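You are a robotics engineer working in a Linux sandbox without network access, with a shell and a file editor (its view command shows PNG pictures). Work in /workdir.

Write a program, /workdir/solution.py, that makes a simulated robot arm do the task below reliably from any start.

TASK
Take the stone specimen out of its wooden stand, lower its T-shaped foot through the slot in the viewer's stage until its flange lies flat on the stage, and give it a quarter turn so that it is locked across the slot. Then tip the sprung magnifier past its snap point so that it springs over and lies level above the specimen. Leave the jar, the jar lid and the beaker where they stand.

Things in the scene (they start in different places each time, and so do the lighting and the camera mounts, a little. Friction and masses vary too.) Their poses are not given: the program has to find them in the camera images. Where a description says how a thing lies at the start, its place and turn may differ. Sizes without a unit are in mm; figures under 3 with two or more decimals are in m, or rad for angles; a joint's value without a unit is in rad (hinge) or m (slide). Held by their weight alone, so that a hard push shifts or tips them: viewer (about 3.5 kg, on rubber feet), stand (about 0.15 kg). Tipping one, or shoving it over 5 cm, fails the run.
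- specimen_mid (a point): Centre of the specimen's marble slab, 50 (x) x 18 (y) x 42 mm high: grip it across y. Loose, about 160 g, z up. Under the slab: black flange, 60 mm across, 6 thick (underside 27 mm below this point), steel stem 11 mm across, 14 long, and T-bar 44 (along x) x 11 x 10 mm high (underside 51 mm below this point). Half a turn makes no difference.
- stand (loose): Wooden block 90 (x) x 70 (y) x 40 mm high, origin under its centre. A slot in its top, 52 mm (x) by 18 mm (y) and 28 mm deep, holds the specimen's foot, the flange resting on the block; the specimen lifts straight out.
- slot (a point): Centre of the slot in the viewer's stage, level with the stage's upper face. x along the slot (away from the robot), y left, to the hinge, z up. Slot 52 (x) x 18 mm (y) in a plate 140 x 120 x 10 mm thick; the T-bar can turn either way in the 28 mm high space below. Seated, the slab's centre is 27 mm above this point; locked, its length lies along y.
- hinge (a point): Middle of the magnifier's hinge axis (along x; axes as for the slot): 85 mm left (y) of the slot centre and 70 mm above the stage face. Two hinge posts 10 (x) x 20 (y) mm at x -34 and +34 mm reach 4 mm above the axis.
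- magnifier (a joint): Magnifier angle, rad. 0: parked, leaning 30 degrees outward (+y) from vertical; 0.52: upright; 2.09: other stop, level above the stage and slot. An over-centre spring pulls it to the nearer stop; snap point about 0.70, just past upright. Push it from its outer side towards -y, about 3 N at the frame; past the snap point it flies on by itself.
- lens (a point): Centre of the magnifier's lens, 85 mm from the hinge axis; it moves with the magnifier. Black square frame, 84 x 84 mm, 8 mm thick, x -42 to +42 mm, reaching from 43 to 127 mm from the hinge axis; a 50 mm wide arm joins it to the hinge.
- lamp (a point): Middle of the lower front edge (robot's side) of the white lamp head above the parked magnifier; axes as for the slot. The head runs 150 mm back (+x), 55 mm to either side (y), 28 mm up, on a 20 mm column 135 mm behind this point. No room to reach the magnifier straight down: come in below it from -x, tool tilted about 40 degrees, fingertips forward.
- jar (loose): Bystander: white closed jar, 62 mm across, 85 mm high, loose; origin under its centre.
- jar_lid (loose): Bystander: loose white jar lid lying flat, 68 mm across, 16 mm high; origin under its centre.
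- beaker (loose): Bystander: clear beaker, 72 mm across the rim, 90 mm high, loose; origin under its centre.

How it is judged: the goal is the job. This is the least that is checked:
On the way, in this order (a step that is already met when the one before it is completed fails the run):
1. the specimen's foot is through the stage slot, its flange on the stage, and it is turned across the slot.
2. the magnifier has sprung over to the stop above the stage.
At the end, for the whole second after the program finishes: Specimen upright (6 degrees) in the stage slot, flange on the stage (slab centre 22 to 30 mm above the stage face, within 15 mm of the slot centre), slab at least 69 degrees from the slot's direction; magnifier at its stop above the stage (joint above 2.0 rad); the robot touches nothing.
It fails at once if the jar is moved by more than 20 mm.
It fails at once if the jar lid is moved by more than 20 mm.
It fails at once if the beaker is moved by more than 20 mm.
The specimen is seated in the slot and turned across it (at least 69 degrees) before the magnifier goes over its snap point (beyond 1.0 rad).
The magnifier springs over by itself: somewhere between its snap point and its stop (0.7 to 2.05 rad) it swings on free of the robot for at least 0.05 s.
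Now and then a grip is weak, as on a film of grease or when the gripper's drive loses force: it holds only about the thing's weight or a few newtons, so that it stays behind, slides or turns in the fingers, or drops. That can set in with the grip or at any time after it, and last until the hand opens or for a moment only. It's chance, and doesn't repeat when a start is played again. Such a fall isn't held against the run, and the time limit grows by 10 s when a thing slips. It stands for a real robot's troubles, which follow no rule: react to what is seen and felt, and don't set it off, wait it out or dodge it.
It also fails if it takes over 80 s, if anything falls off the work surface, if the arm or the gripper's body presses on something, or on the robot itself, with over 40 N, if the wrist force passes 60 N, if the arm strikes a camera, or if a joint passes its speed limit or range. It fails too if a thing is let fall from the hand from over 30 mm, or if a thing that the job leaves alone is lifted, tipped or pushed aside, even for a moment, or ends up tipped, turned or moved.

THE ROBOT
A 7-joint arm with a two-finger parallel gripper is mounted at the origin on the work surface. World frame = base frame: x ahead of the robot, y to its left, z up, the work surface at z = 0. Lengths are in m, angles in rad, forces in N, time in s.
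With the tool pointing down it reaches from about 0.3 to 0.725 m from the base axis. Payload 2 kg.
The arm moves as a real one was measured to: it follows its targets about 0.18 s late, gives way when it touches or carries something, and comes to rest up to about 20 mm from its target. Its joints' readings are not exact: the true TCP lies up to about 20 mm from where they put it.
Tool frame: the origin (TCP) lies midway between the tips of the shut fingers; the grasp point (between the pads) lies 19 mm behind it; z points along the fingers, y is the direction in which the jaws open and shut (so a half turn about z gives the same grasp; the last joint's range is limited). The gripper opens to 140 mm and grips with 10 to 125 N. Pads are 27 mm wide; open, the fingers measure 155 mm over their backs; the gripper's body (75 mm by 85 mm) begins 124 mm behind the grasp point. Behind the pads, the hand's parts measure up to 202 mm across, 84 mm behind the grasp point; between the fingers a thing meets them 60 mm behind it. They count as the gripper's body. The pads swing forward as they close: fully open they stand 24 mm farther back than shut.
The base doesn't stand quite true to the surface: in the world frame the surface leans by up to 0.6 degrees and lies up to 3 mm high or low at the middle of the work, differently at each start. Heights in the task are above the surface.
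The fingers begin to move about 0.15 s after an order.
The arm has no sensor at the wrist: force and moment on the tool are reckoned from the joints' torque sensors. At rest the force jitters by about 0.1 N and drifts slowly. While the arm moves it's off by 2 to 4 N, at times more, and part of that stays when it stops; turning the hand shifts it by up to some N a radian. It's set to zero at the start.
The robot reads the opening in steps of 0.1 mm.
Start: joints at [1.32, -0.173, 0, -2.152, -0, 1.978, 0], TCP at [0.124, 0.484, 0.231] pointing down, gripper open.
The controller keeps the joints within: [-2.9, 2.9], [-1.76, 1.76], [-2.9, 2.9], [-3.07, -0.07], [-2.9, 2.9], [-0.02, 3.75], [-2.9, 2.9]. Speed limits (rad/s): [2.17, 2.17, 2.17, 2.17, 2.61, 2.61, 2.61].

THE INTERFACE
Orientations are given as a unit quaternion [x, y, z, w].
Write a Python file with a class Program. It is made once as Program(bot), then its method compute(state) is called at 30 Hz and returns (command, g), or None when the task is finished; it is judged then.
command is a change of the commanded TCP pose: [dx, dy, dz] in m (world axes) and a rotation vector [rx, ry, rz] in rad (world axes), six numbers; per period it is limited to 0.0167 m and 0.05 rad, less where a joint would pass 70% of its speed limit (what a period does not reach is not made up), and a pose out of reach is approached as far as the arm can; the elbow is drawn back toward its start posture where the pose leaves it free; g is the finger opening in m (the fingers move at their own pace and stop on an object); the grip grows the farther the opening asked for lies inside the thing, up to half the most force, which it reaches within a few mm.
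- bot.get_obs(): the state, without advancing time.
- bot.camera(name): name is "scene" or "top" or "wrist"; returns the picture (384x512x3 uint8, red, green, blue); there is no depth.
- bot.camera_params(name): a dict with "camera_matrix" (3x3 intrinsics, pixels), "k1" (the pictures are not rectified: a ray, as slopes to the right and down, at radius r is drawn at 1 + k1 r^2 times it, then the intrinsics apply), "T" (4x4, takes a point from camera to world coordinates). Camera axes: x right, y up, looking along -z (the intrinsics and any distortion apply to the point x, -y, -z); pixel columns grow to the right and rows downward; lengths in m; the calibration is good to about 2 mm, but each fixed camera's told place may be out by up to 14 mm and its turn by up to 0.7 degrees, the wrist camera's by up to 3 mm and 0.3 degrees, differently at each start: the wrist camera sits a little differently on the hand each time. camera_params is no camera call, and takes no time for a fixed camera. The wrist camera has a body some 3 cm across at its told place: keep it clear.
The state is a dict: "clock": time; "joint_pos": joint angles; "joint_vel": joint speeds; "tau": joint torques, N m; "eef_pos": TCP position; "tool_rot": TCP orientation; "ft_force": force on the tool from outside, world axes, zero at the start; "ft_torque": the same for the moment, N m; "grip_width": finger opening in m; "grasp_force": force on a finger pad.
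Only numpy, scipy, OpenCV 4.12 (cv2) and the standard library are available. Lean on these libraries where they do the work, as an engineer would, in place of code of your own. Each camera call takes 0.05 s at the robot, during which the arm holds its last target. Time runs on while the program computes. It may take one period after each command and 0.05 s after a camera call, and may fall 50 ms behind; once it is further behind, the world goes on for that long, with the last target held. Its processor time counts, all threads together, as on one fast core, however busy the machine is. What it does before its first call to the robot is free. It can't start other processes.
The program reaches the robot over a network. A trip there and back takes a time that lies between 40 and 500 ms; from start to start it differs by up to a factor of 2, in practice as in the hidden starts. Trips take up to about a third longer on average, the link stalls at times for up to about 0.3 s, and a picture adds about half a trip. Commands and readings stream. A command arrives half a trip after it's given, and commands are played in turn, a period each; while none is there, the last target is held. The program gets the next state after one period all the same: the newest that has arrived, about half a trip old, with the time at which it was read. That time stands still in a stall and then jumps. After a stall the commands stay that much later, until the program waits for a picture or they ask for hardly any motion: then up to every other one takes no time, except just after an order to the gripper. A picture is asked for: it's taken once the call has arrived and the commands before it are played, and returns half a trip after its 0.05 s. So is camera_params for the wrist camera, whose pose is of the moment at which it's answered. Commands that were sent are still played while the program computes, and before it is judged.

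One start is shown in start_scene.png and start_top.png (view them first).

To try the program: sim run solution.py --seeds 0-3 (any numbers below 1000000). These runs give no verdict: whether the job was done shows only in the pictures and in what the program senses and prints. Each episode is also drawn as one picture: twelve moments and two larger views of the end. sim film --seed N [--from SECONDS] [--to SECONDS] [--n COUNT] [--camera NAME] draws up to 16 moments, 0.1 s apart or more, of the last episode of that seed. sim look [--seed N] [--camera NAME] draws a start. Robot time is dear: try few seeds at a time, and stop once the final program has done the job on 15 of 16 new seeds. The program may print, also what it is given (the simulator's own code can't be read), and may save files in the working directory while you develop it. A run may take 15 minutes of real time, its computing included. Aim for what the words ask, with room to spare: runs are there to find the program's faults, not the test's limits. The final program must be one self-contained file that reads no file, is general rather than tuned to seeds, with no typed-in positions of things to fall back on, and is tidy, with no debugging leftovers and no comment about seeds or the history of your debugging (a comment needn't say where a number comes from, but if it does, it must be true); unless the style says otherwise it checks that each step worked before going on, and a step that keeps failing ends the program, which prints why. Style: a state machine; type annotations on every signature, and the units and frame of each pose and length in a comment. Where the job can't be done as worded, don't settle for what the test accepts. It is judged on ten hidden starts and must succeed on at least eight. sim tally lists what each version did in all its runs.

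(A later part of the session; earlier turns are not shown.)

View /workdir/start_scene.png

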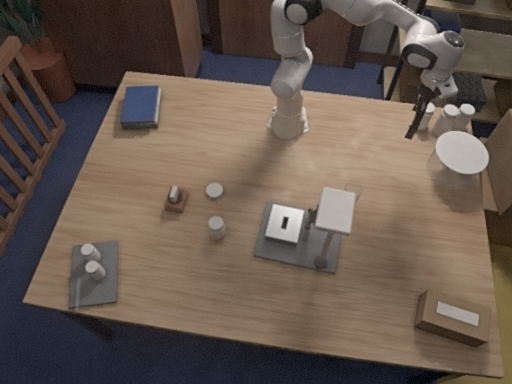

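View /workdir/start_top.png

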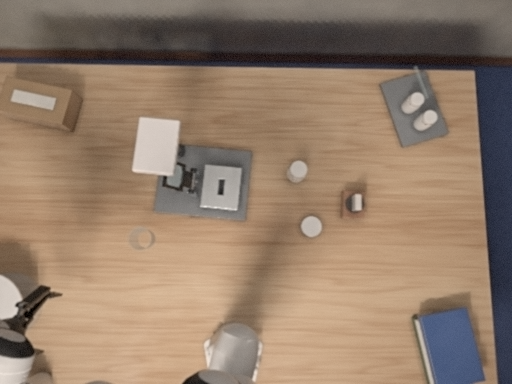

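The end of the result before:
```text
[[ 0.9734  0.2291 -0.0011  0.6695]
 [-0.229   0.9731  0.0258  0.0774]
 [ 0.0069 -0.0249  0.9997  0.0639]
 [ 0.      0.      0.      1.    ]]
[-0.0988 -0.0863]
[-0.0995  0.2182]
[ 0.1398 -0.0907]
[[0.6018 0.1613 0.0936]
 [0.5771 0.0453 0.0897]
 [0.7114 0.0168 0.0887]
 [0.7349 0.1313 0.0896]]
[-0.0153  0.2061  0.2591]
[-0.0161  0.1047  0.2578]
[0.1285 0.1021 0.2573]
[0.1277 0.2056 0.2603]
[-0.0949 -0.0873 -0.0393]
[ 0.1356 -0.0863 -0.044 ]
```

```bash
cd /workdir; cat > dev/vision.py <<'E'
"""Lock the stone specimen in the viewer's stage, then tip the magnifier over it.

Units are m, rad, N and s unless a comment says otherwise. A Pose is a 4x4 matrix; "a pose in
frame F" takes the thing's own coordinates to F. The frames are:
  world     the robot's base frame, as its joint readings give it
  tool      origin at the TCP, z along the fingers, y across the jaws
  slot      origin at the slot's centre on the stage face, x along the slot, y to the hinge, z up
  specimen  origin at the slab's centre, x along the slab, z away from the foot
"""
from __future__ import annotations

import itertools
from collections import Counter, deque
from dataclasses import dataclass
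from enum import Enum, auto
from typing import Any, Callable, Generator, Iterable, Sequence

import cv2
import numpy as np
from scipy.ndimage import map_coordinates
from scipy.optimize import least_squares
from scipy.spatial.transform import Rotation

Array = np.ndarray
Pose = np.ndarray
Triple = Sequence[float]


# ---------------------------------------------------------------------------------- geometry

def pose(xyz: Triple = (0, 0, 0), rotvec: Triple = (0, 0, 0)) -> Pose:
    """Pose from a position (m) and a rotation vector (rad), both in the parent frame."""
    out = np.eye(4)
    out[:3, :3] = cv2.Rodrigues(np.array(rotvec, float))[0]
    out[:3, 3] = xyz
    return out


def inv(a: Pose) -> Pose:
    return np.linalg.inv(a)


def carry(a: Pose, points: Array) -> Array:
    """Points (m) of a thing's own frame, expressed in the frame its pose is given in."""
    return points @ a[:3, :3].T + a[:3, 3]


def gap(a: Pose, b: Pose) -> Array:
    """Shift (m) and rotation vector (rad) that take pose a to pose b, in their parent's axes."""
    turn = Rotation.from_matrix(b[:3, :3] @ a[:3, :3].T).as_rotvec()
    return np.r_[b[:3, 3] - a[:3, 3], turn]


def nudged(a: Pose, change: Array) -> Pose:
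    """Pose a after a change given as by gap()."""
    out = pose(a[:3, 3] + change[:3], change[3:])
    out[:3, :3] = out[:3, :3] @ a[:3, :3]
    return out


def raised(a: Pose, height: float) -> Pose:
    """World pose a, higher by height (m)."""
    return pose((0, 0, height)) @ a


def heading(a: Pose) -> float:
    """Direction (rad) of a's x axis about its parent's z axis."""
    return float(np.arctan2(a[1, 0], a[0, 0]))


def lean(a: Pose) -> float:
    """Angle (rad) between a's z axis and its parent's."""
    return float(np.arccos(np.clip(a[2, 2], -1, 1)))


def box(x: Sequence[float], y: Sequence[float], z: Sequence[float]) -> Array:
    """Corners (m) of a box, from its extent along each axis."""
    return np.array(list(itertools.product(x, y, z)), float)


def drum(radius: float, z: Sequence[float]) -> Array:
    """Rim points (m) of a cylinder about the z axis."""
    turns = np.linspace(0, 2 * np.pi, 48, endpoint=False)
    return np.array([(radius * np.cos(t), radius * np.sin(t), h) for t in turns for h in z])


# ---------------------------------------------------------------------------- shapes of things

@dataclass(frozen=True)
class Part:
    """A convex piece of a thing. The pieces of one thing are stacked along its z axis."""
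    corners: Array      # m, in the thing's frame
    colour: Triple      # typical red, green, blue
    contrast: int = 0   # its outline is fitted as lighter (+1) or darker (-1) than what is behind


Shape = Sequence[Part]

WOOD = (185, 150, 120)
STAGE_HEIGHT = 0.06     # m, stage face above the work surface, roughly
STAND_HEIGHT = 0.040    # m
SLAB_HALF = 0.021       # m, slab's centre to its top and to the flange
SEAT = 0.027            # m, slab's centre to the flange's underside
FOOT = 0.051            # m, slab's centre to the T-bar's underside

# In the specimen frame.
SPECIMEN = (
    Part(box((-.025, .025), (-.009, .009), (-SLAB_HALF, SLAB_HALF)), (195, 192, 182), +1),
    Part(drum(.030, (-SEAT, -SLAB_HALF)), (45, 45, 45), -1),
)
STAND = (Part(box((-.045, .045), (-.035, .035), (-SEAT - STAND_HEIGHT, -SEAT)), (145, 100, 75)),)

# In the slot frame.
VIEWER = (
    Part(box((-.10, .14), (-.088, .215), (-.038,)), (115, 117, 118)),
    Part(box((-.07, .07), (-.06, .06), (-1e-4,)), (185, 183, 182), +1),
    Part(box((-.026, .026), (-.009, .009), (0,)), (35, 33, 32)),
)
HINGE = np.array([0, 0.085, 0.070])     # m, slot frame
PARKED_LEAN = np.radians(30)            # rad, outward from the vertical
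LEVEL_STOP = 2.09                       # rad, magnifier angle


def finger_hulls(opening: float) -> list[Array]:
    """Convex bounds (m, tool frame) of the hand's parts at a finger opening (m)."""
    half = opening / 2
    hulls = [box((-.04, .04), (-.045, .045), (-.15, -.135))]
    for side in (-1, 1):
        hulls.append(box((-.015, .015), (side * (half - .002), side * (half + .010)), (-.07, .001)))
        hulls.append(np.vstack([
            box((-.022, .022), (side * (half - .003), side * (half + .036)), (-.055,)),
            box((-.022, .022), (side * .004, side * .085), (-.15,))]))
    return hulls


# ------------------------------------------------------------------------------------ vision

class View:
    """A rectified picture with the camera that took it."""

    def __init__(self, rgb: Array, params: dict[str, Any], camera: Pose,
                 blockers: Iterable[Array] = ()) -> None:
        """camera: pose in the world; blockers: convex point sets (m, world) that hide the scene."""
        matrix = np.asarray(params["camera_matrix"], float)
        self.rgb = cv2.undistort(rgb, matrix, np.array([params["k1"], 0, 0, 0]))
        self.eye = camera[:3, 3]  # m, world
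        self.matrix = matrix @ np.diag([1., -1., -1.]) @ inv(camera)[:3]  # world to pixels
        self.clear = np.zeros(rgb.shape[:2], np.uint8)  # 1 where the scene can be seen
        self.clear[4:-4, 4:-4] = 1
        for points in blockers:
            fill_hull(self.clear, self.pixels(points), (0,))
        # Blue sets steel and marble off from wood best.
        self.blue = cv2.GaussianBlur(self.rgb[..., 2].astype(np.float32), (0, 0), 0.6)

    def pixels(self, points: Array) -> Array:
        """Column and row of points (m, world)."""
        rays = points @ self.matrix[:, :3].T + self.matrix[:, 3]
        return rays[:, :2] / rays[:, 2:]

    def far_to_near(self, shape: Shape, where: Pose) -> list[Part]:
        """The parts of a thing (where: pose in the world) in the order in which they overlap."""
        level = carry(inv(where), self.eye)[2]
        return sorted(shape, key=lambda part: -abs(part.corners[:, 2].mean() - level))


def fill_hull(canvas: Array, pixels: Array, colour: Triple) -> None:
    hull = cv2.convexHull(np.round(pixels * 16).astype(np.int32))
    cv2.fillConvexPoly(canvas, hull, colour, cv2.LINE_8, 4)


def sample(image: Array, pixels: Array, order: int = 1) -> Array:
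    return map_coordinates(image, [pixels[..., 1], pixels[..., 0]], order=order)


def search(view: View, shape: Shape, guesses: Sequence[Pose], reach: float, size: float,
           cell: float, ground: Triple = WOOD) -> tuple[float, Pose]:
    """Slide drawings of a thing over the picture; return the best correlation and its pose.

    guesses are poses in the world with one common position, shifted by up to reach (m) along
    world x and y. A drawing extends size (m) to each side, in cells of cell (m).
    """
    half, slide = round(size / cell), round(reach / cell)
    centre = guesses[0][:3, 3]
    # Homography from cells on the level plane through the centre to the picture's pixels.
    plane = view.matrix @ np.array([[cell, 0, centre[0]], [0, cell, centre[1]],
                                    [0, 0, centre[2]], [0, 0, 1]])
    span = half + slide
    warp = plane @ np.array([[1, 0, -span], [0, 1, -span], [0, 0, 1]])
    flat, clear = (cv2.warpPerspective(image, warp, (2 * span + 1,) * 2, flags=cv2.WARP_INVERSE_MAP | 1)
                   for image in (view.rgb, view.clear))
    if not clear.any():
        return 0.0, guesses[0]
    flat[clear == 0] = np.median(flat[clear > 0], axis=0)
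    best = (-1.0, guesses[0])
    for guess in guesses:
        drawing = np.full((2 * (2 * half + 1),) * 2 + (3,), ground, np.uint8)
        for part in view.far_to_near(shape, guess):
            cells = cv2.perspectiveTransform(view.pixels(carry(guess, part.corners))[None], inv(plane))
            fill_hull(drawing, 2 * (cells[0] + half) + 0.5, part.colour)
        scores = cv2.matchTemplate(flat, cv2.pyrDown(drawing), cv2.TM_CCOEFF_NORMED)
        _, score, _, (col, row) = cv2.minMaxLoc(scores)
        if score > best[0]:
            best = (score, pose(((col - slide) * cell, (row - slide) * cell, 0)) @ guess)
    return best


def outline(view: View, shape: Shape, where: Pose) -> tuple[Array, Array, Array]:
    """Visible outline of a thing (where: pose in the world), about every 3 pixels.

    Returns points (m, thing's frame), outward normals in the picture, and contrast signs.
    """
    clear = view.clear.copy()
    points, normals, signs = [], [], []
    for part in reversed(view.far_to_near(shape, where)):
        corners = view.pixels(carry(where, part.corners))
        if part.contrast:
            ring = cv2.convexHull(corners.astype(np.float32), returnPoints=False)[:, 0]
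            for i, j in zip(ring, np.roll(ring, -1)):
                along = corners[j] - corners[i]
                length = np.linalg.norm(along)
                count = round(length / 3)
                shares = ((np.arange(count) + 0.5) / max(count, 1))[:, None]
                normal = np.array([along[1], -along[0]]) / length
                seen = sample(clear, corners[i] + shares * along, 0) > 0
                points.extend(part.corners[i] + shares[seen] * (part.corners[j] - part.corners[i]))
                normals.extend([normal] * seen.sum())
                signs.extend([part.contrast] * seen.sum())
            cover = np.ones_like(clear)
            fill_hull(cover, corners, (0,))
            clear &= cv2.erode(cover, np.ones((5, 5), np.uint8))
    return np.reshape(points, (-1, 3)), np.reshape(normals, (-1, 2)), np.array(signs)


def fit(view: View, shape: Shape, guess: Pose, doubt: Sequence[float],
        reaches: Sequence[float] = (7, 4, 2.5, 2)) -> tuple[float, Pose]:
    """Fit a thing's outline to the picture's edges, from a guessed pose in the world.

    doubt: how far the guess may be out, along (m) and about (rad) the thing's own axes.
    reaches: how far (pixels) to look for edges in each round.
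    Returns the share of the visible outline that lies on an edge, and the pose in the world.
    """
    def moved(change: Array) -> Pose:
        return guess @ pose(*np.split(change * doubt, 2))

    change, share = np.zeros(6), 0.0
    for reach in reaches:
        points, normals, signs = outline(view, shape, moved(change))
        if len(points) < 15:
            return 0.0, guess
        pixels = view.pixels(carry(moved(change), points))
        steps = np.arange(-reach - 0.5, reach + 0.51, 0.25)
        profiles = sample(view.blue, pixels[:, None] + steps[:, None] * normals[:, None])
        slopes = (profiles[:, :-4] - profiles[:, 4:]) * signs[:, None]  # grey levels a pixel
        offsets = steps[2:-2]
        peaks = np.argmax(slopes * np.exp(-0.5 * (offsets / reach) ** 2), axis=1)
        near = np.abs(offsets - offsets[peaks][:, None]) <= 1
        weights = np.clip(slopes, 0, None) ** 2 * near + 1e-9 * near
        edges = pixels + normals * np.average(offsets + 0 * weights, 1, weights)[:, None]
        strength = np.clip(slopes.max(axis=1) / 12, 0, 1)

        def misses(trial: Array) -> Array:
            return np.sum((view.pixels(carry(moved(trial), points)) - edges) * normals, axis=1)

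        def residuals(trial: Array) -> Array:
            robust = np.arcsinh(misses(trial) / (0.2 * reach)) * 0.2 * reach
            return np.r_[strength * robust, trial]

        change = least_squares(residuals, change, method="lm", xtol=1e-3, ftol=1e-4).x
        share = float(np.mean((np.abs(misses(change)) < 1) & (strength > 0.35)))
    return share, moved(change)
E
cat > dev/viz.py <<'E'
import cv2,numpy as np
def draw(V,view,items,sc=3,crop=None):
    im=view.rgb[...,::-1].copy(); im[view.clear==0]=im[view.clear==0]//2+np.array([50,0,0],np.uint8)
    im=cv2.resize(im,None,fx=sc,fy=sc,interpolation=cv2.INTER_CUBIC)
    for shape,P in items:
        p,n,s=V.outline(view,shape,P)
        if len(p):
          for u,k in zip(view.pixels(V.carry(P,p)),s): cv2.circle(im,tuple(np.round(((u+.5)*sc-.5)*16).astype(int).tolist()),16,(0,255,0) if k>0 else (0,0,255),-1,cv2.LINE_AA,4)
    if crop: im=im[crop[1]*sc:crop[3]*sc,crop[0]*sc:crop[2]*sc]
    return im
def grid(ims,cols):
    ims=list(ims)
    while len(ims)%cols: ims.append(ims[0]*0)
    return np.vstack([np.hstack(ims[i:i+cols]) for i in range(0,len(ims),cols)])
E
cat > dev/a3.py <<'E'
import sys,pickle,time; sys.path.insert(0,'dev')
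from vision import *; import vision as V, viz
np.set_printoptions(precision=4,suppress=True,linewidth=200); cv2.setNumThreads(1)
log,shots=pickle.load(open('dev/p1.pkl','rb'));d=pickle.load(open('dev/p0.pkl','rb'))
def pr(n,s,P): print(n,'%.2f'%s,P[:3,3],Rotation.from_matrix(P[:3,:3]).as_euler('xyz'))
top=View(*d['top'],d['top'][1]['T'])
t=time.time()
s,slot=search(top,VIEWER,[pose((.55,.05,.06),(0,0,a)) for a in np.radians(np.arange(-40,41,5))],.35,.15,.005);pr('slot',s,slot);print(time.time()-t)
t=time.time()
rs=[search(top,SPECIMEN+STAND,[pose((x,y,.067),(0,0,a)) for a in np.radians(np.arange(-90,90,15))],.1,.06,.003) for x in(.4,.6) for y in np.arange(-.4,.41,.2)]
for r in rs: pr('spec',*r)
print(time.time()-t)
spec=max(rs,key=lambda r:r[0])[1]
ims=[]
for i in(2,3,4,5,6,7):
    im,c,o=shots[i];tool=pose(o['eef_pos'],Rotation.from_quat(o['tool_rot']).as_rotvec())
    v=View(im,c,c['T'],[carry(tool,h) for h in finger_hulls(o['grip_width'])])
    t=time.time()
    if i in(2,3,7):
        s,P=search(v,VIEWER,[slot@pose(rotvec=(0,0,a)) for a in np.radians(np.arange(-6,7,3))],.06,.1,.002);pr('s',s,P)
        s,P=fit(v,VIEWER,P,(.01,.01,.02,.015,.015,.1));pr('f',s,P);sh=VIEWER
    else:
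        s,P=search(v,SPECIMEN+STAND,[spec@pose(rotvec=(0,0,a)) for a in np.radians(np.arange(-25,26,5))],.06,.055,.0015);pr('s',s,P)
        s,P=fit(v,SPECIMEN,P,(.01,.01,.02,.015,.015,.1));pr('f',s,P);sh=SPECIMEN
    print(time.time()-t)
    ims.append(viz.draw(V,v,[(sh,P)],3,(150,110,380,330)))
cv2.imwrite('dev/m.png',viz.grid(ims,3))
E
python3 dev/a3.py
```

View /workdir/dev/m.png

```text
slot 0.79 [0.66  0.085 0.06 ] [ 0.      0.     -0.2618]
0.07128286361694336
spec 0.24 [ 0.322 -0.37   0.067] [ 0.      0.     -1.5708]
spec 0.24 [ 0.481 -0.203  0.067] [ 0.      0.     -0.7854]
spec 0.36 [0.457 0.099 0.067] [ 0.      0.     -1.5708]
spec 0.40 [0.463 0.119 0.067] [0.    0.    1.309]
spec 0.56 [0.331 0.436 0.067] [ 0.      0.     -1.5708]
spec 0.74 [ 0.603 -0.301  0.067] [0.     0.     0.2618]
spec 0.79 [ 0.606 -0.299  0.067] [0.     0.     0.2618]
spec 0.36 [ 0.627 -0.099  0.067] [ 0.      0.     -1.5708]
spec 0.33 [0.699 0.287 0.067] [0.     0.     0.7854]
spec 0.45 [0.636 0.376 0.067] [ 0.      0.     -1.5708]
0.2015688419342041
s 0.57 [0.668 0.077 0.06 ] [ 0.      0.     -0.2094]
f 1.00 [0.6691 0.0776 0.0626] [-0.001  -0.0006 -0.2186]
0.02649998664855957
s 0.55 [0.668 0.077 0.06 ] [ 0.      0.     -0.2094]
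f 1.00 [0.6693 0.0769 0.0627] [-0.0009 -0.0012 -0.2196]
0.022833585739135742
s 0.81 [ 0.603 -0.314  0.067] [0.     0.     0.2618]
f 0.98 [ 0.6026 -0.3129  0.0712] [-0.0123  0.004   0.2366]
0.04274773597717285
s 0.62 [ 0.603 -0.311  0.067] [0.     0.     0.2618]
f 0.98 [ 0.6026 -0.3112  0.0702] [-0.0073 -0.0012  0.2266]
0.040730953216552734
s 0.78 [ 0.603 -0.314  0.067] [0.     0.     0.2618]
f 0.91 [ 0.6022 -0.3138  0.0712] [-0.0139  0.004   0.2314]
0.042131662368774414
s 0.77 [0.672 0.089 0.06 ] [ 0.      0.     -0.2094]
f 1.00 [0.6637 0.0938 0.0675] [ 0.0042 -0.0084 -0.2173]
0.021578550338745117
```

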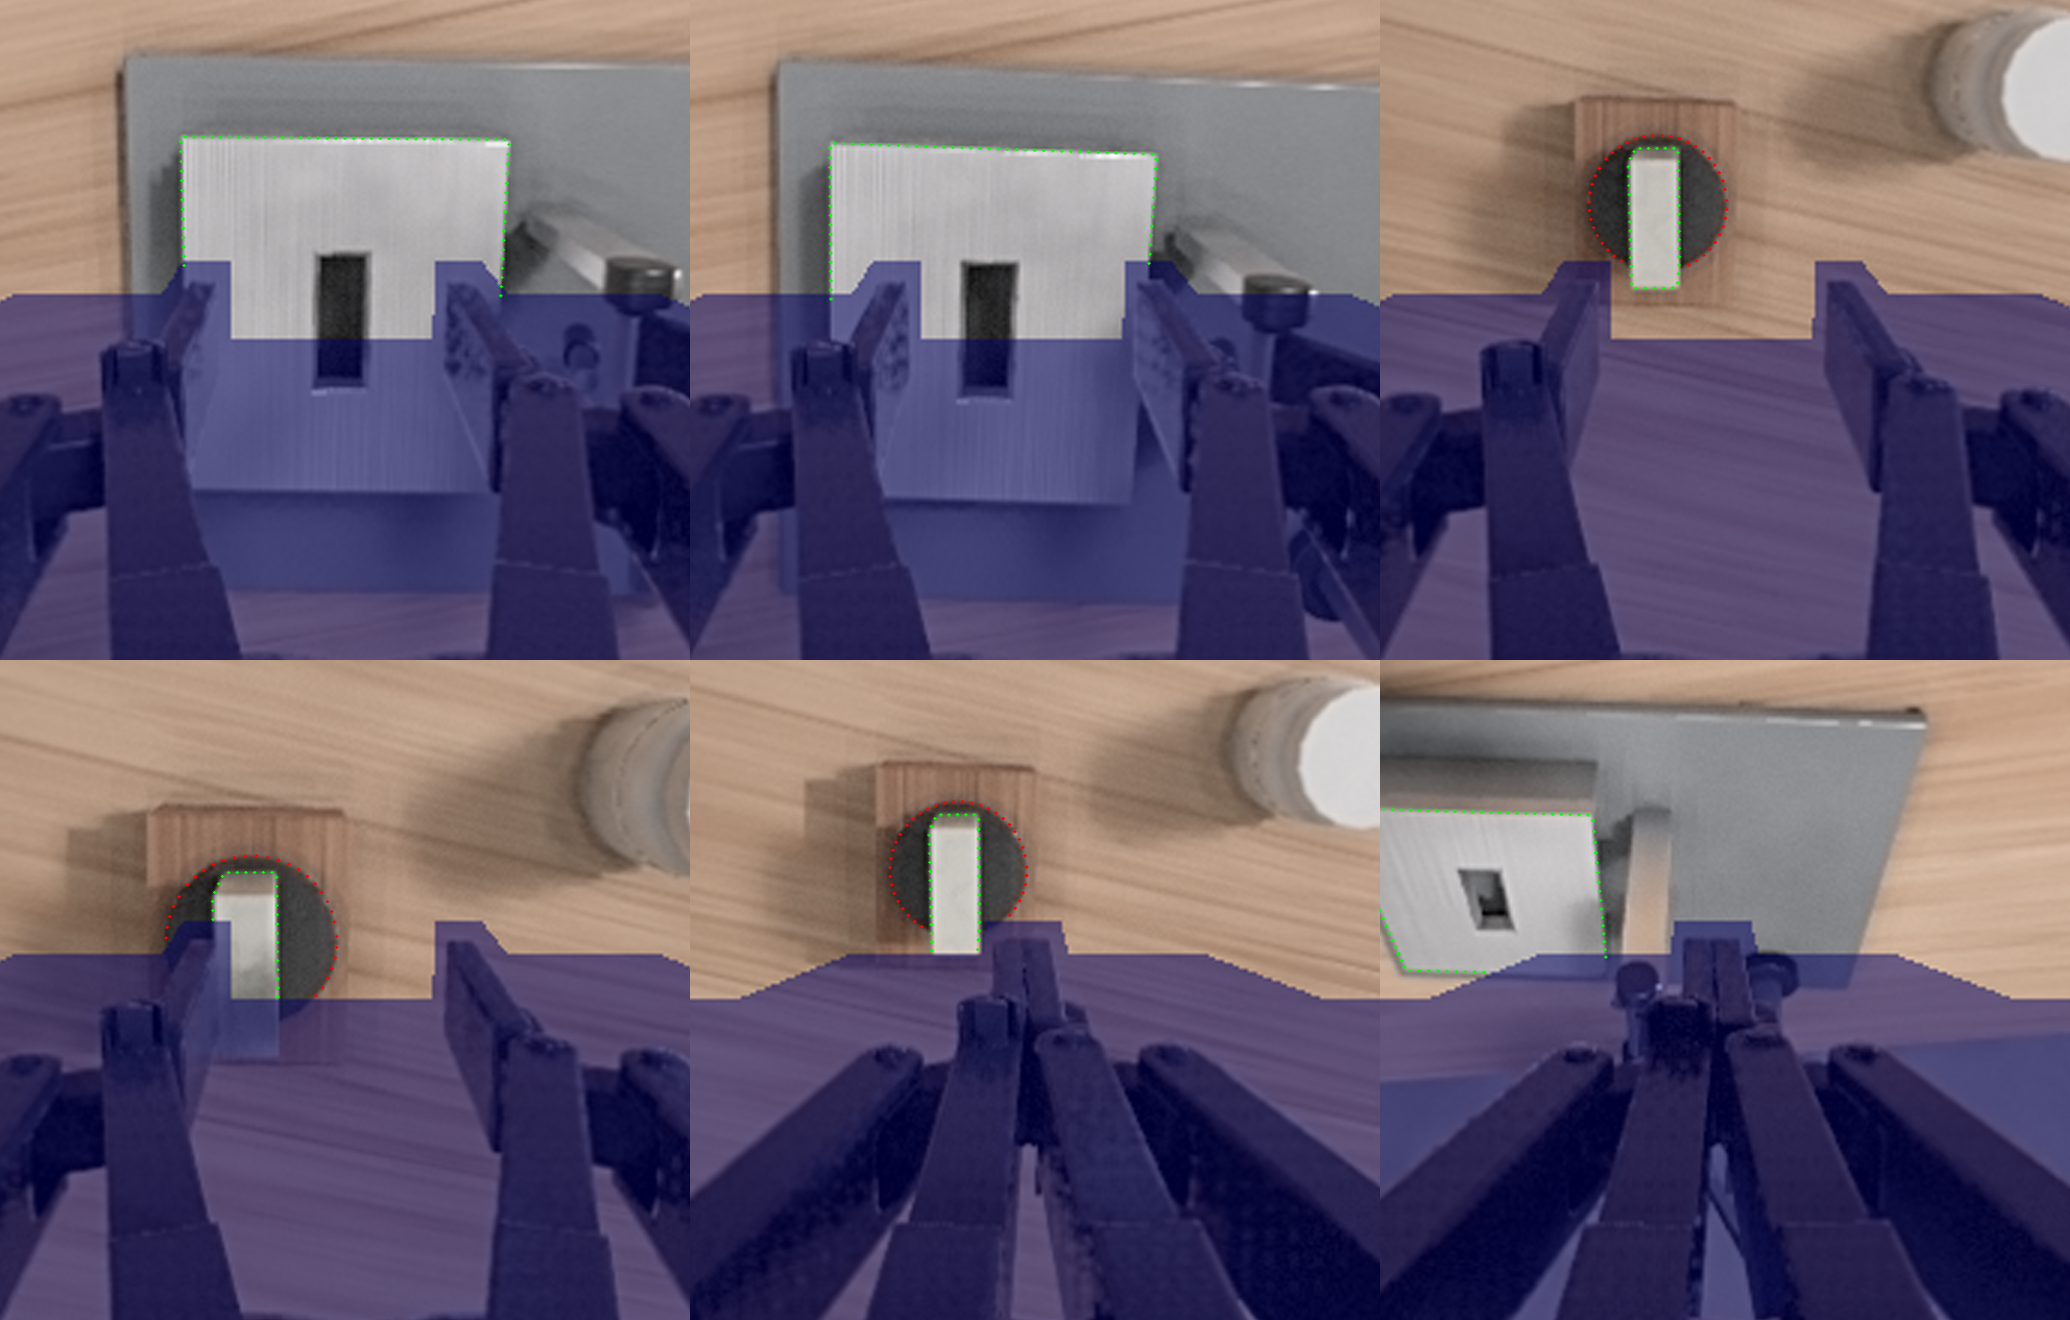

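```bash
cd /workdir; python3 - <<'E'
s=open('dev/vision.py').read()
a=s.index("    hulls = [box((-.04"); b=s.index("    return hulls")
s=s[:a]+'''    hulls = [box((-.02, .02), (-.045, .045), (-.16, -.15))]
    for side in (-1, 1):
        pad = box((-.015, .015), (side * (half - .002), side * (half + .010)), (-.07, 0))
        knuckle = box((-.017, .017), (side * (half - .002), side * (half + .034)), (-.06,))
        root = box((-.02, .02), (side * .009, side * .08), (-.15,))
        hulls += [pad, np.vstack([knuckle, root])]
'''+s[b:]
open('dev/vision.py','w').write(s)
E
cat > dev/control.py <<'E'


# ------------------------------------------------------------------------------------ motion

PERIOD = 1 / 30         # s
Motion = Generator[Array, None, Any]    # yields one command a period


class Arm:
    """Steers the tool along a reference, trimming away what joint friction leaves short."""

    LAG = 10            # periods from a command to the reading that shows it
    TRIM_RATE = 1.8     # 1/s
    TRIM_LIMIT = np.array([0.03] * 3 + [0.08] * 3)          # m, rad
    STEP_LIMIT = np.array([0.016] * 3 + [0.045] * 3)        # m, rad a period

    def __init__(self, state: dict[str, Any]) -> None:
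        self.read(state)
        self.reference = self.tool              # where the tool should be; pose in the world
        self.commanded = self.tool              # sum of the commands so far; pose in the world
        self.trim = np.zeros(6)                 # commanded less reference; m and rad, world axes
        self.trimmed = np.ones(6)               # 1 for each axis whose trim is being adjusted
        self.opening = state["grip_width"]      # m, asked for
        self.references = deque([self.tool] * (self.LAG + 5), maxlen=self.LAG + 5)
        self.readings: deque[dict[str, Any]] = deque([state] * 6, maxlen=6)

    def read(self, state: dict[str, Any]) -> None:
        self.state = state
        self.tool = pose(state["eef_pos"], Rotation.from_quat(state["tool_rot"]).as_rotvec())

    def force(self) -> Array:
        """Force on the tool (N, world axes), smoothed."""
        return np.mean([state["ft_force"] for state in list(self.readings)[-3:]], axis=0)

    def speed(self) -> float:
        """Recent speed of the TCP (m/s); infinite while the link stalls."""
        first, last = self.readings[0], self.readings[-1]
        span = last["clock"] - first["clock"]
        return float(np.linalg.norm(last["eef_pos"] - first["eef_pos"]) / span) if span > 0.1 else np.inf

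    def step(self) -> Array:
        """The command for this period."""
        self.readings.append(self.state)
        self.references.append(self.reference)
        travel = gap(self.references[0], self.reference)
        if np.linalg.norm(travel[:3]) < 0.025 and np.linalg.norm(travel[3:]) < 0.06:
            error = np.clip(gap(self.tool, self.references[-self.LAG]), -self.TRIM_LIMIT / 3, self.TRIM_LIMIT / 3)
            self.trim += self.TRIM_RATE * PERIOD * error * self.trimmed
            self.trim = np.clip(self.trim, -self.TRIM_LIMIT, self.TRIM_LIMIT)
        command = gap(self.commanded, nudged(self.reference, self.trim))
        command /= max(1, np.linalg.norm(command[:3]) / 0.016, np.linalg.norm(command[3:]) / 0.045)
        self.commanded = nudged(self.commanded, command)
        return command

    def hold(self, seconds: float) -> Motion:
        for _ in range(round(seconds / PERIOD)):
            yield self.step()

    def move(self, goal: Pose, speed: float = 0.35, spin: float = 1.1,
             stop: Callable[[], bool] = lambda: False) -> Motion:
        """Straight to a tool pose in the world, at up to speed (m/s) and spin (rad/s).

        Returns False if stop() cut the move short.
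        """
        start = self.reference
        change = gap(start, goal)
        length, angle = np.linalg.norm(change[:3]), np.linalg.norm(change[3:])
        cruise = max(length / speed, angle / spin)                          # s
        ramp = min(0.15 + 1.2 * speed, max(np.sqrt(cruise * 0.5), 0.1))     # s
        times = np.arange(0.5 * PERIOD, max(cruise, ramp) + ramp, PERIOD)
        pace = np.sin(np.pi / 2 * np.clip(np.minimum(times, times[::-1]) / ramp, 0, 1)) ** 2
        for share in np.cumsum(pace) / pace.sum():
            if stop():
                return False
            self.reference = nudged(start, change * share)
            yield self.step()
        return True

    def settle(self, tolerance: float, patience: float = 2.5) -> Motion:
        """Wait up to patience (s) for the TCP to rest within tolerance (m) of the reference."""
        yield from self.hold(0.3)
        for _ in range(round(patience / PERIOD)):
            error = gap(self.tool, self.reference) * self.trimmed
            if (np.linalg.norm(error[:3]) < tolerance and np.linalg.norm(error[3:]) < 15 * tolerance
                    and self.speed() < max(0.004, 2 * tolerance)):
                return True
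            yield self.step()
        return False

    def grip(self, opening: float) -> Motion:
        """Ask for a finger opening (m) and wait until the fingers have stopped."""
        self.opening = opening
        before = self.state["grip_width"]
        for _ in range(round(1.5 / PERIOD)):
            yield self.step()
            widths = [state["grip_width"] for state in self.readings]
            begun = abs(widths[-1] - before) > 0.002 or abs(widths[-1] - opening) < 0.002
            if begun and np.ptp(widths) < 0.0004 and np.isfinite(self.speed()):
                return


# ------------------------------------------------------------------------------------ the job

DOWN = pose(rotvec=(np.pi, 0, 0))       # tool pointing down, its x axis along the parent's
GRIP = pose((0, 0, -0.014)) @ DOWN      # tool pose in the specimen frame: tips 7 mm off the flange
CLEAR = 0.048                           # m, finger opening that clears the slab
WIDE = 0.06                             # m, finger opening that clears the camera's view
PUSH_TILT = np.radians(40)              # rad, tool from the vertical, tips forward
PUSH_HEIGHT = 0.140                     # m, TCP above the stage face
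ON_LEVEL = (.01, .01, .02, .012, .012, .1)      # doubt for fit(): a thing that stands upright
IN_HAND = (.01, .003, .01, .01, .2, .02)        # doubt for fit(): the slab between the pads


class State(Enum):
    SURVEY = auto()
    FIND_SLOT = auto()
    FIND_SPECIMEN = auto()
    GRIP = auto()
    LIFT = auto()
    CARRY = auto()
    ALIGN = auto()
    INSERT = auto()
    TURN = auto()
    RELEASE = auto()
    REACH_MAGNIFIER = auto()
    TIP_MAGNIFIER = auto()
    DONE = auto()


class GiveUp(Exception):
    """The job cannot go on; the message says why."""


Step = Generator[Array, None, State]    # a state's motion, returning the next state


def level(where: Pose) -> Pose:
    """A pose in the world with its lean taken out."""
    return pose(where[:3, 3], (0, 0, heading(where)))


def turned(where: Pose, degrees: Iterable[float]) -> list[Pose]:
    """Copies of a pose in the world, turned about the vertical through its own origin."""
    return [nudged(where, np.array([0, 0, 0, 0, 0, np.radians(a)])) for a in degrees]


def pusher(x: float, y: float) -> Pose:
    """Tool pose in the slot frame for tipping the magnifier, with the TCP at x, y (m)."""
    return pose((x, y, PUSH_HEIGHT), (0, -PUSH_TILT, 0)) @ DOWN


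class Program:
    """State machine: each state is a method of the same name that returns the next state."""

    TRIES = 5   # visits to one state before giving up

    def __init__(self, bot: Any) -> None:
        cv2.setNumThreads(1)
        self.bot = bot
        self.wrist = bot.camera_params("wrist")
        self.arm = Arm(bot.get_obs())
        self.mount = inv(self.arm.tool) @ self.wrist["T"]   # wrist camera's pose in the tool frame
        self.slot = np.eye(4)           # pose in the world
        self.specimen = np.eye(4)       # pose in the world, where it last stood
        self.held = inv(GRIP)           # specimen's pose in the tool frame
        self.trouble = "nothing"        # why a step was last repeated
        self.machine = self.run()

    def compute(self, state: dict[str, Any]) -> tuple[Array, float] | None:
        self.arm.read(state)
        command = next(self.machine, None)
        return None if command is None else (command, self.arm.opening)

    def run(self) -> Motion:
        state, visits = State.SURVEY, Counter[State]()
        try:
            while state is not State.DONE:
                visits[state] += 1
                if visits[state] > self.TRIES:
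                    raise GiveUp(f"{self.trouble}, after {self.TRIES} tries")
                self.say(state.name)
                state = yield from getattr(self, state.name.lower())()
            self.say("Done: the specimen is locked and the magnifier lies level above it.")
        except GiveUp as reason:
            self.say(f"Giving up in {state.name}: {reason}.")

    def say(self, text: str) -> None:
        print(f"{self.arm.state['clock']:5.1f} s  {text}")

    def retry(self, trouble: str, state: State) -> State:
        self.trouble = trouble
        self.say(f"  {trouble}")
        return state

    # ---- looking

    def look(self, blockers: Iterable[Array] = ()) -> View:
        """A wrist picture. blockers: convex point sets (m, tool frame) held in front of it."""
        rgb = self.bot.camera("wrist")
        self.arm.read(self.bot.get_obs())
        hulls = [*finger_hulls(self.arm.state["grip_width"]), *blockers]
        return View(rgb, self.wrist, self.arm.tool @ self.mount,
                    [carry(self.arm.tool, hull) for hull in hulls])

    def see_slot(self, view: View, reach: float = 0.0, specimen: Pose | None = None) -> bool:
        """Update the slot's pose, which may be out by reach (m); specimen: its pose in the world."""
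        guess = self.slot
        if reach:
            _, guess = search(view, VIEWER, turned(guess, range(-6, 7, 3)), reach, 0.1, 0.002)
        share, found = fit(view, VIEWER, level(guess), ON_LEVEL)
        if share > 0.6:
            self.slot = found
        return share > 0.6

    def see_specimen(self, view: View, guess: Pose, reach: float, ground: Shape) -> bool:
        """Update the pose of the upright specimen, within reach (m) of a guess in the world."""
        score, guess = search(view, SPECIMEN + ground, turned(level(guess), range(-24, 25, 6)),
                              reach, 0.05, 0.0015)
        share, found = fit(view, SPECIMEN, guess, ON_LEVEL)
        if share > 0.6:
            self.specimen = found
        return share > 0.6

    def see_held(self, view: View) -> bool:
        """Update the specimen's pose in the hand."""
        if not self.holding():
            return False
        share, found = fit(view, SPECIMEN, self.arm.tool @ self.held, IN_HAND)
        if share > 0.6:
            self.held = inv(self.arm.tool) @ found
        return share > 0.6

    def holding(self) -> bool:
        return 0.014 < self.arm.state["grip_width"] < 0.023

    # ---- states

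    def survey(self) -> Step:
        """Find the viewer and the specimen roughly, from above."""
        params = self.bot.camera_params("top")
        view = View(self.bot.camera("top"), params, params["T"])
        # The searches cover the part of the work surface that the arm can reach.
        score, self.slot = search(view, VIEWER, turned(pose((0.5, 0, STAGE_HEIGHT)), range(-45, 46, 5)),
                                  0.4, 0.15, 0.005)
        if score < 0.5:
            return self.retry("the viewer is not seen from above", State.SURVEY)
        tiles = [pose((x, y, STAND_HEIGHT + SEAT)) for x in (0.42, 0.64) for y in np.arange(-0.44, 0.45, 0.22)]
        score, self.specimen = max(
            (search(view, SPECIMEN + STAND, turned(tile, range(-90, 90, 15)), 0.11, 0.06, 0.003)
             for tile in tiles), key=lambda result: result[0])
        if score < 0.5:
            return self.retry("the specimen is not seen from above", State.SURVEY)
        self.arm.opening = WIDE
        # Come to the viewer from the front, clear of the lamp.
        yield from self.arm.move(self.slot @ pose((-0.15, 0, 0.14)) @ DOWN)
        return State.FIND_SLOT

    def find_slot(self) -> Step:
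        """Measure the stage from close by, while the hand is empty."""
        yield from self.arm.move(level(self.slot) @ pose((-0.01, -0.015, 0.10)) @ DOWN)
        yield from self.arm.settle(0.012)
        if not self.see_slot(self.look(), reach=0.06):
            return self.retry("the stage is not seen from the wrist", State.FIND_SLOT)
        return State.FIND_SPECIMEN

    def find_specimen(self) -> Step:
        self.arm.opening = WIDE
        yield from self.arm.move(raised(level(self.specimen) @ GRIP, 0.10))
        yield from self.arm.settle(0.012)
        if not self.see_specimen(self.look(), self.specimen, 0.06, STAND):
            return self.retry("the specimen is not seen from the wrist", State.FIND_SPECIMEN)
        return State.GRIP

    def grip(self) -> Step:
        arm = self.arm
        arm.opening = CLEAR
        yield from arm.move(raised(self.specimen @ GRIP, 0.05), 0.15)
        yield from arm.settle(0.004)
        if not self.see_specimen(self.look(), self.specimen, 0.012, STAND):
            return self.retry("the specimen is not seen under the hand", State.FIND_SPECIMEN)
        yield from arm.move(raised(self.specimen @ GRIP, 0.004), 0.06)
        arm.reference = self.specimen @ GRIP
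        yield from arm.settle(0.0015)
        yield from arm.grip(0.0)
        self.held = inv(GRIP)
        if not self.see_held(self.look()):
            yield from arm.grip(CLEAR)
            yield from arm.move(raised(arm.reference, 0.06), 0.15)
            return self.retry("the fingers did not close on the slab", State.FIND_SPECIMEN)
        self.specimen = arm.tool @ self.held
        return State.LIFT

    def lift(self) -> Step:
        arm = self.arm
        yield from arm.move(raised(arm.reference, 0.035), 0.05)
        yield from arm.move(raised(arm.reference, 0.06), 0.2)
        if not self.holding():
            return self.retry("the specimen stayed behind", State.FIND_SPECIMEN)
        return State.CARRY

    def carry(self) -> Step:
        arm = self.arm
        above = self.slot @ pose((0, 0, FOOT + 0.012)) @ inv(self.held)
        yield from arm.move(raised(above, max(0.0, arm.reference[2, 3] - above[2, 3])), 0.3)
        yield from arm.move(above, 0.1)
        return State.ALIGN

    def align(self) -> Step:
        """Measure stage and specimen in one picture, and bring the T-bar over the slot."""
        arm = self.arm
        yield from arm.settle(0.003)
        view = self.look()
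        if not self.see_held(view):
            raise GiveUp("lost")
        for part in SPECIMEN:
            fill_hull(view.clear, view.pixels(carry(arm.tool @ self.held, part.corners * 1.1)), (0,))
        if not self.see_slot(view):
            return self.retry("the stage is not seen under the specimen", State.ALIGN)
        yield from arm.move(self.slot @ pose((0, 0, FOOT + 0.006)) @ inv(self.held), 0.03)
        yield from arm.settle(0.001)
        return State.INSERT

    def insert(self) -> Step:
        arm = self.arm
        seated = self.slot @ pose((0, 0, SEAT)) @ inv(self.held)
        free = arm.force()[2]
        def pressed() -> bool:
            return arm.force()[2] - free > 6
        yield from arm.move(raised(seated, -0.012), 0.02, stop=pressed)
        for _ in range(30):
            if pressed():
                break
            yield arm.step()
        height = (inv(self.slot) @ arm.tool @ self.held)[2, 3]
        self.say(f"height {height:.4f} force {arm.force()[2] - free:.1f}")
        if height > SEAT + 0.008:
            yield from arm.move(raised(seated, 0.036), 0.05)
            return self.retry("the T-bar did not go through the slot", State.ALIGN)
        arm.trimmed[2] = 0
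        arm.reference = raised(arm.reference, arm.tool[2, 3] - arm.reference[2, 3])
        yield from arm.hold(0.3)
        self.see_held(self.look())
        return State.TURN

    def turn(self) -> Step:
        """A quarter turn, the way that swings the wrist camera away from the lamp."""
        arm = self.arm
        locked = self.slot @ pose((0, 0, SEAT), (0, 0, np.pi / 2)) @ inv(self.held)
        yield from arm.move(raised(locked, arm.reference[2, 3] - locked[2, 3]), spin=0.9)
        yield from arm.settle(0.002, 1.5)
        return State.RELEASE

    def release(self) -> Step:
        arm = self.arm
        expected = arm.tool @ self.held
        yield from arm.grip(WIDE)
        arm.trimmed[:] = 1
        yield from arm.move(raised(arm.reference, 0.075), 0.15)
        yield from arm.settle(0.01)
        view = self.look()
        ok = self.see_specimen(view, expected, 0.02, ())
        ok2 = self.see_slot(view, 0.02)
        rel = inv(self.slot) @ self.specimen
        self.say(f"{ok} {ok2} {rel[:3,3]} {np.degrees(heading(rel))} {np.degrees(lean(rel))}")
        return State.REACH_MAGNIFIER

    def reach_magnifier(self) -> Step:
        arm = self.arm
        arm.opening = 0.0
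        yield from arm.move(self.slot @ pusher(-0.09, 0.0))
        yield from arm.move(self.slot @ pusher(-0.09, 0.175))
        yield from arm.settle(0.01)
        if not self.see_slot(self.look(), 0.04):
            return self.retry("the stage is not seen from the front", State.REACH_MAGNIFIER)
        return State.TIP_MAGNIFIER

    def tip_magnifier(self) -> Step:
        arm = self.arm
        yield from arm.move(self.slot @ pusher(-0.024, 0.175), 0.12)
        yield from arm.settle(0.004)
        self.look()
        yield from arm.move(self.slot @ pusher(-0.024, 0.068), 0.06)
        yield from arm.hold(0.6)
        yield from arm.move(self.slot @ pusher(-0.09, 0.08), 0.15)
        yield from arm.settle(0.01)
        self.look()
        return State.DONE
E
cat > dev/hook.py <<'E'

# ---- development recorder
import pickle as _pk, time as _time
np.set_printoptions(precision=4,suppress=True,linewidth=200)
_REC={'log':[],'views':[],'fits':[],'say':[]}
_fit,_search,_View=fit,search,View
class View(_View):
    def __init__(s,rgb,params,camera,blockers=()):
        blockers=list(blockers); super().__init__(rgb,params,camera,blockers); s.n=len(_REC['views'])
        _REC['views'].append((rgb,params,camera,blockers,_P.arm.state))
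def fit(view,shape,guess,*a,**k):
    r=_fit(view,shape,guess,*a,**k); _REC['fits'].append((view.n,'V' if len(shape)==3 and shape[1].corners[:,0].max()>.06 else 'S',guess,r[0],r[1],_P.arm.tool)); return r
def search(view,shape,*a,**k):
    r=_search(view,shape,*a,**k); _REC.setdefault('search',[]).append((view.n,len(shape),r[0],r[1])); return r
_Base=Program
class Program(_Base):
    def __init__(s,bot):
        global _P; _P=s; super().__init__(bot)
    def say(s,t): _REC['say'].append((s.arm.state['clock'],t)); super().say(t)
    def compute(s,st):
        try: r=super().compute(st)
        except Exception:
            import traceback; print(traceback.format_exc()); r=None
        _REC['log'].append((st,s.arm.reference,s.arm.trim.copy(),s.arm.opening))
        if r is None or (st['clock']>79 and not _REC.get('saved')):
            _REC['saved']=1
            _REC['end']=[(s.bot.camera(n),s.bot.camera_params(n)) for n in('top','scene')] if r is None else None
            name='/workdir/dev/rec/%d.pkl'%round(_REC['views'][0][1]['camera_matrix'][0,0]*1e3+abs(_REC['views'][0][1]['T'][0,3])*1e8)
            _pk.dump(_REC,open(name,'wb')); print('REC',name)
        return r
E
mkdir -p dev/rec
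cat > dev/go.sh <<'E'
#!/bin/bash
# usage: go.sh seeds ; builds solution.py, runs it with the recorder, files records by seed
cd /workdir; cat dev/vision.py dev/control.py > solution.py; cat solution.py dev/hook.py $2 > dev/traced.py
sim run dev/traced.py --seeds $1 > dev/last.txt 2>&1
awk '/^seed [0-9]+:/{s=$2; sub(":","",s)} /REC /{system("mv "$2" dev/rec/s"s".pkl")}' dev/last.txt
cat dev/last.txt >> dev/all.txt
E
chmod +x dev/go.sh
cat > dev/show.py <<'E'
import sys,pickle; sys.path.insert(0,'.'); sys.path.insert(0,'dev')
import solution as V, viz, cv2, numpy as np
from scipy.spatial.transform import Rotation as R
np.set_printoptions(precision=1,suppress=True,linewidth=200)
rec=pickle.load(open(f'dev/rec/s{sys.argv[1]}.pkl','rb')); ims=[]
for n,(rgb,p,c,b,st) in enumerate(rec['views']):
    v=V.View(rgb,p,c,b); it=[]
    ss=[s[2] for s in rec['search'] if s[0]==n]; print('view',n,'t=%.1f'%st['clock'],'search',np.round(np.array(ss)*100))
    for m,k,g,s,P,tool in rec['fits']:
        if m==n:
            it.append((V.VIEWER if k=='V' else V.SPECIMEN,P)); H=V.inv(tool)@P
            print('   ',k,'%.2f'%s,P[:3,3]*1e3,R.from_matrix(P[:3,:3]).as_euler('xyz',True),'d',V.gap(g,P)[:3]*1e3,'| in tool',H[:3,3]*1e3,R.from_matrix((V.DOWN@H)[:3,:3]).as_euler('xyz',True))
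    if n:
        im=viz.draw(V,v,it,2,(130,70,380,300)); cv2.putText(im,'%d t=%.1f'%(n,st['clock']),(5,20),0,.7,(255,0,0),2); ims.append(im)
cv2.imwrite('dev/m.png',viz.grid(ims,4))
E
cat > dev/tr.py <<'E'
import sys,pickle; sys.path.insert(0,'.')
import solution as V, numpy as np
from scipy.spatial.transform import Rotation as R
np.set_printoptions(precision=1,suppress=True,linewidth=220,floatmode='fixed')
rec=pickle.load(open(f'dev/rec/s{sys.argv[1]}.pkl','rb'));a,b,k=float(sys.argv[2]),float(sys.argv[3]),int(sys.argv[4])
for st,ref,trim,g in [l for l in rec['log'] if a<=l[0]['clock']<=b][::k]:
    T=V.pose(st['eef_pos'],R.from_quat(st['tool_rot']).as_rotvec())
    print('%.2f'%st['clock'],st['eef_pos']*1e3,'e',V.gap(ref,T)*1e3,'tr',trim[:3]*1e3,'F',st['ft_force'],'Mz %.2f w %.1f gf %.1f'%(st['ft_torque'][2],st['grip_width']*1e3,st['grasp_force']))
E
dev/go.sh 0; cat dev/last.txt; python3 dev/show.py 0
```

View /workdir/dev/m.png

```text
seed 0: ran (45.23 s, 0.37 s of it while the program computed)
  peaks (forces smoothed over 0.04 s; joint_speed as a share of its limit): {'wrist_N': 8.19, 'joint_speed': 0.71}
  printed:
      0.1 s  SURVEY
      2.7 s  FIND_SLOT
      4.6 s  FIND_SPECIMEN
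      7.1 s  GRIP
     14.3 s  LIFT
     15.9 s  CARRY
     18.4 s  ALIGN
     23.2 s  INSERT
     25.2 s  height 0.0264 force 6.5
     26.0 s  TURN
     30.1 s  RELEASE
     33.3 s  True True [ 0.0045 -0.0023  0.024 ] 81.15388785299811 1.5238471035756942
     33.3 s  REACH_MAGNIFIER
     37.5 s  TIP_MAGNIFIER
     43.5 s  Done: the specimen is locked and the magnifier lies level above it.
    REC /workdir/dev/rec/32413835.pkl
seed 0 drawn, picture: /workdir/pics/film_3_0.png
1 run
view 0 t=0.1 search [78. 24. 24. 37. 41. 57. 44. 79. 43. 45. 45.]
view 1 t=4.6 search [76.]
    V 1.00 [668.2  76.6  63.9] [ -0.1  -0.5 -12.7] d [ 0.2 -0.4  3.9] | in tool [16.4 -4.8 97.4] [-0.5 -0.1  2.6]
view 2 t=7.1 search [82.]
    S 0.98 [ 601.4 -311.9   73.2] [-1.1  0.1 13.1] d [-2.6 -0.4  6.2] | in tool [-12.9  17.2  80.6] [-1.7  0.4 -2.3]
view 3 t=9.7 search [79.]
    S 0.98 [ 601.5 -310.2   74.4] [-1.1  0.  13.5] d [0.2 0.1 1.2] | in tool [ 1.5 -1.5 35.5] [-0.1 -0.   0.5]
view 4 t=14.3 search []
    S 0.86 [ 602.5 -312.2   73.2] [-1.5 -1.7 13.2] d [-2.  -0.7 -0.9] | in tool [ -2.1   0.2 -13.1] [-0.1 -1.4 -0.3]
view 5 t=21.4 search []
    S 0.91 [669.7  75.9 130.3] [ -0.2   0.6 -13. ] d [ 1.1 -0.4  2.6] | in tool [ -0.9   0.3 -15.7] [-0.1  0.1 -0.3]
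    V 0.97 [668.7  77.8  61.9] [  0.   -0.2 -12.8] d [ 0.5  1.2 -2. ] | in tool [-1.7 -1.5 52.7] [ 0.1 -0.6 -0. ]
view 6 t=26.0 search []
    S 0.90 [663.7  78.5  86.2] [  0.1  -6.1 -12.6] d [-2.5  0.6 -1.9] | in tool [ -3.5   0.3 -13.8] [-0.  -5.8 -0.1]
view 7 t=33.3 search [71. 51.]
    S 0.88 [675.5  75.6  87.4] [-1.3 -0.1 68.1] d [ 0.4 -0.3 -0.7] | in tool [ 4.1  8.9 60.5] [-1.  -5.9 -9. ]
    V 1.00 [671.7  79.1  63.4] [  0.5   0.  -13.1] d [0.9 1.3 1.6] | in tool [ 9.1  4.6 84.2] [  6.4  -0.5 -90.1]
view 8 t=37.5 search [44.]
    V 0.66 [666.8  88.2  64.4] [  0.4  -1.  -13.2] d [3.1 5.1 1. ] | in tool [-29.5 172.9 153.6] [-2.5 38.2 -3.5]
view 9 t=39.5 search []
view 10 t=43.5 search []
```

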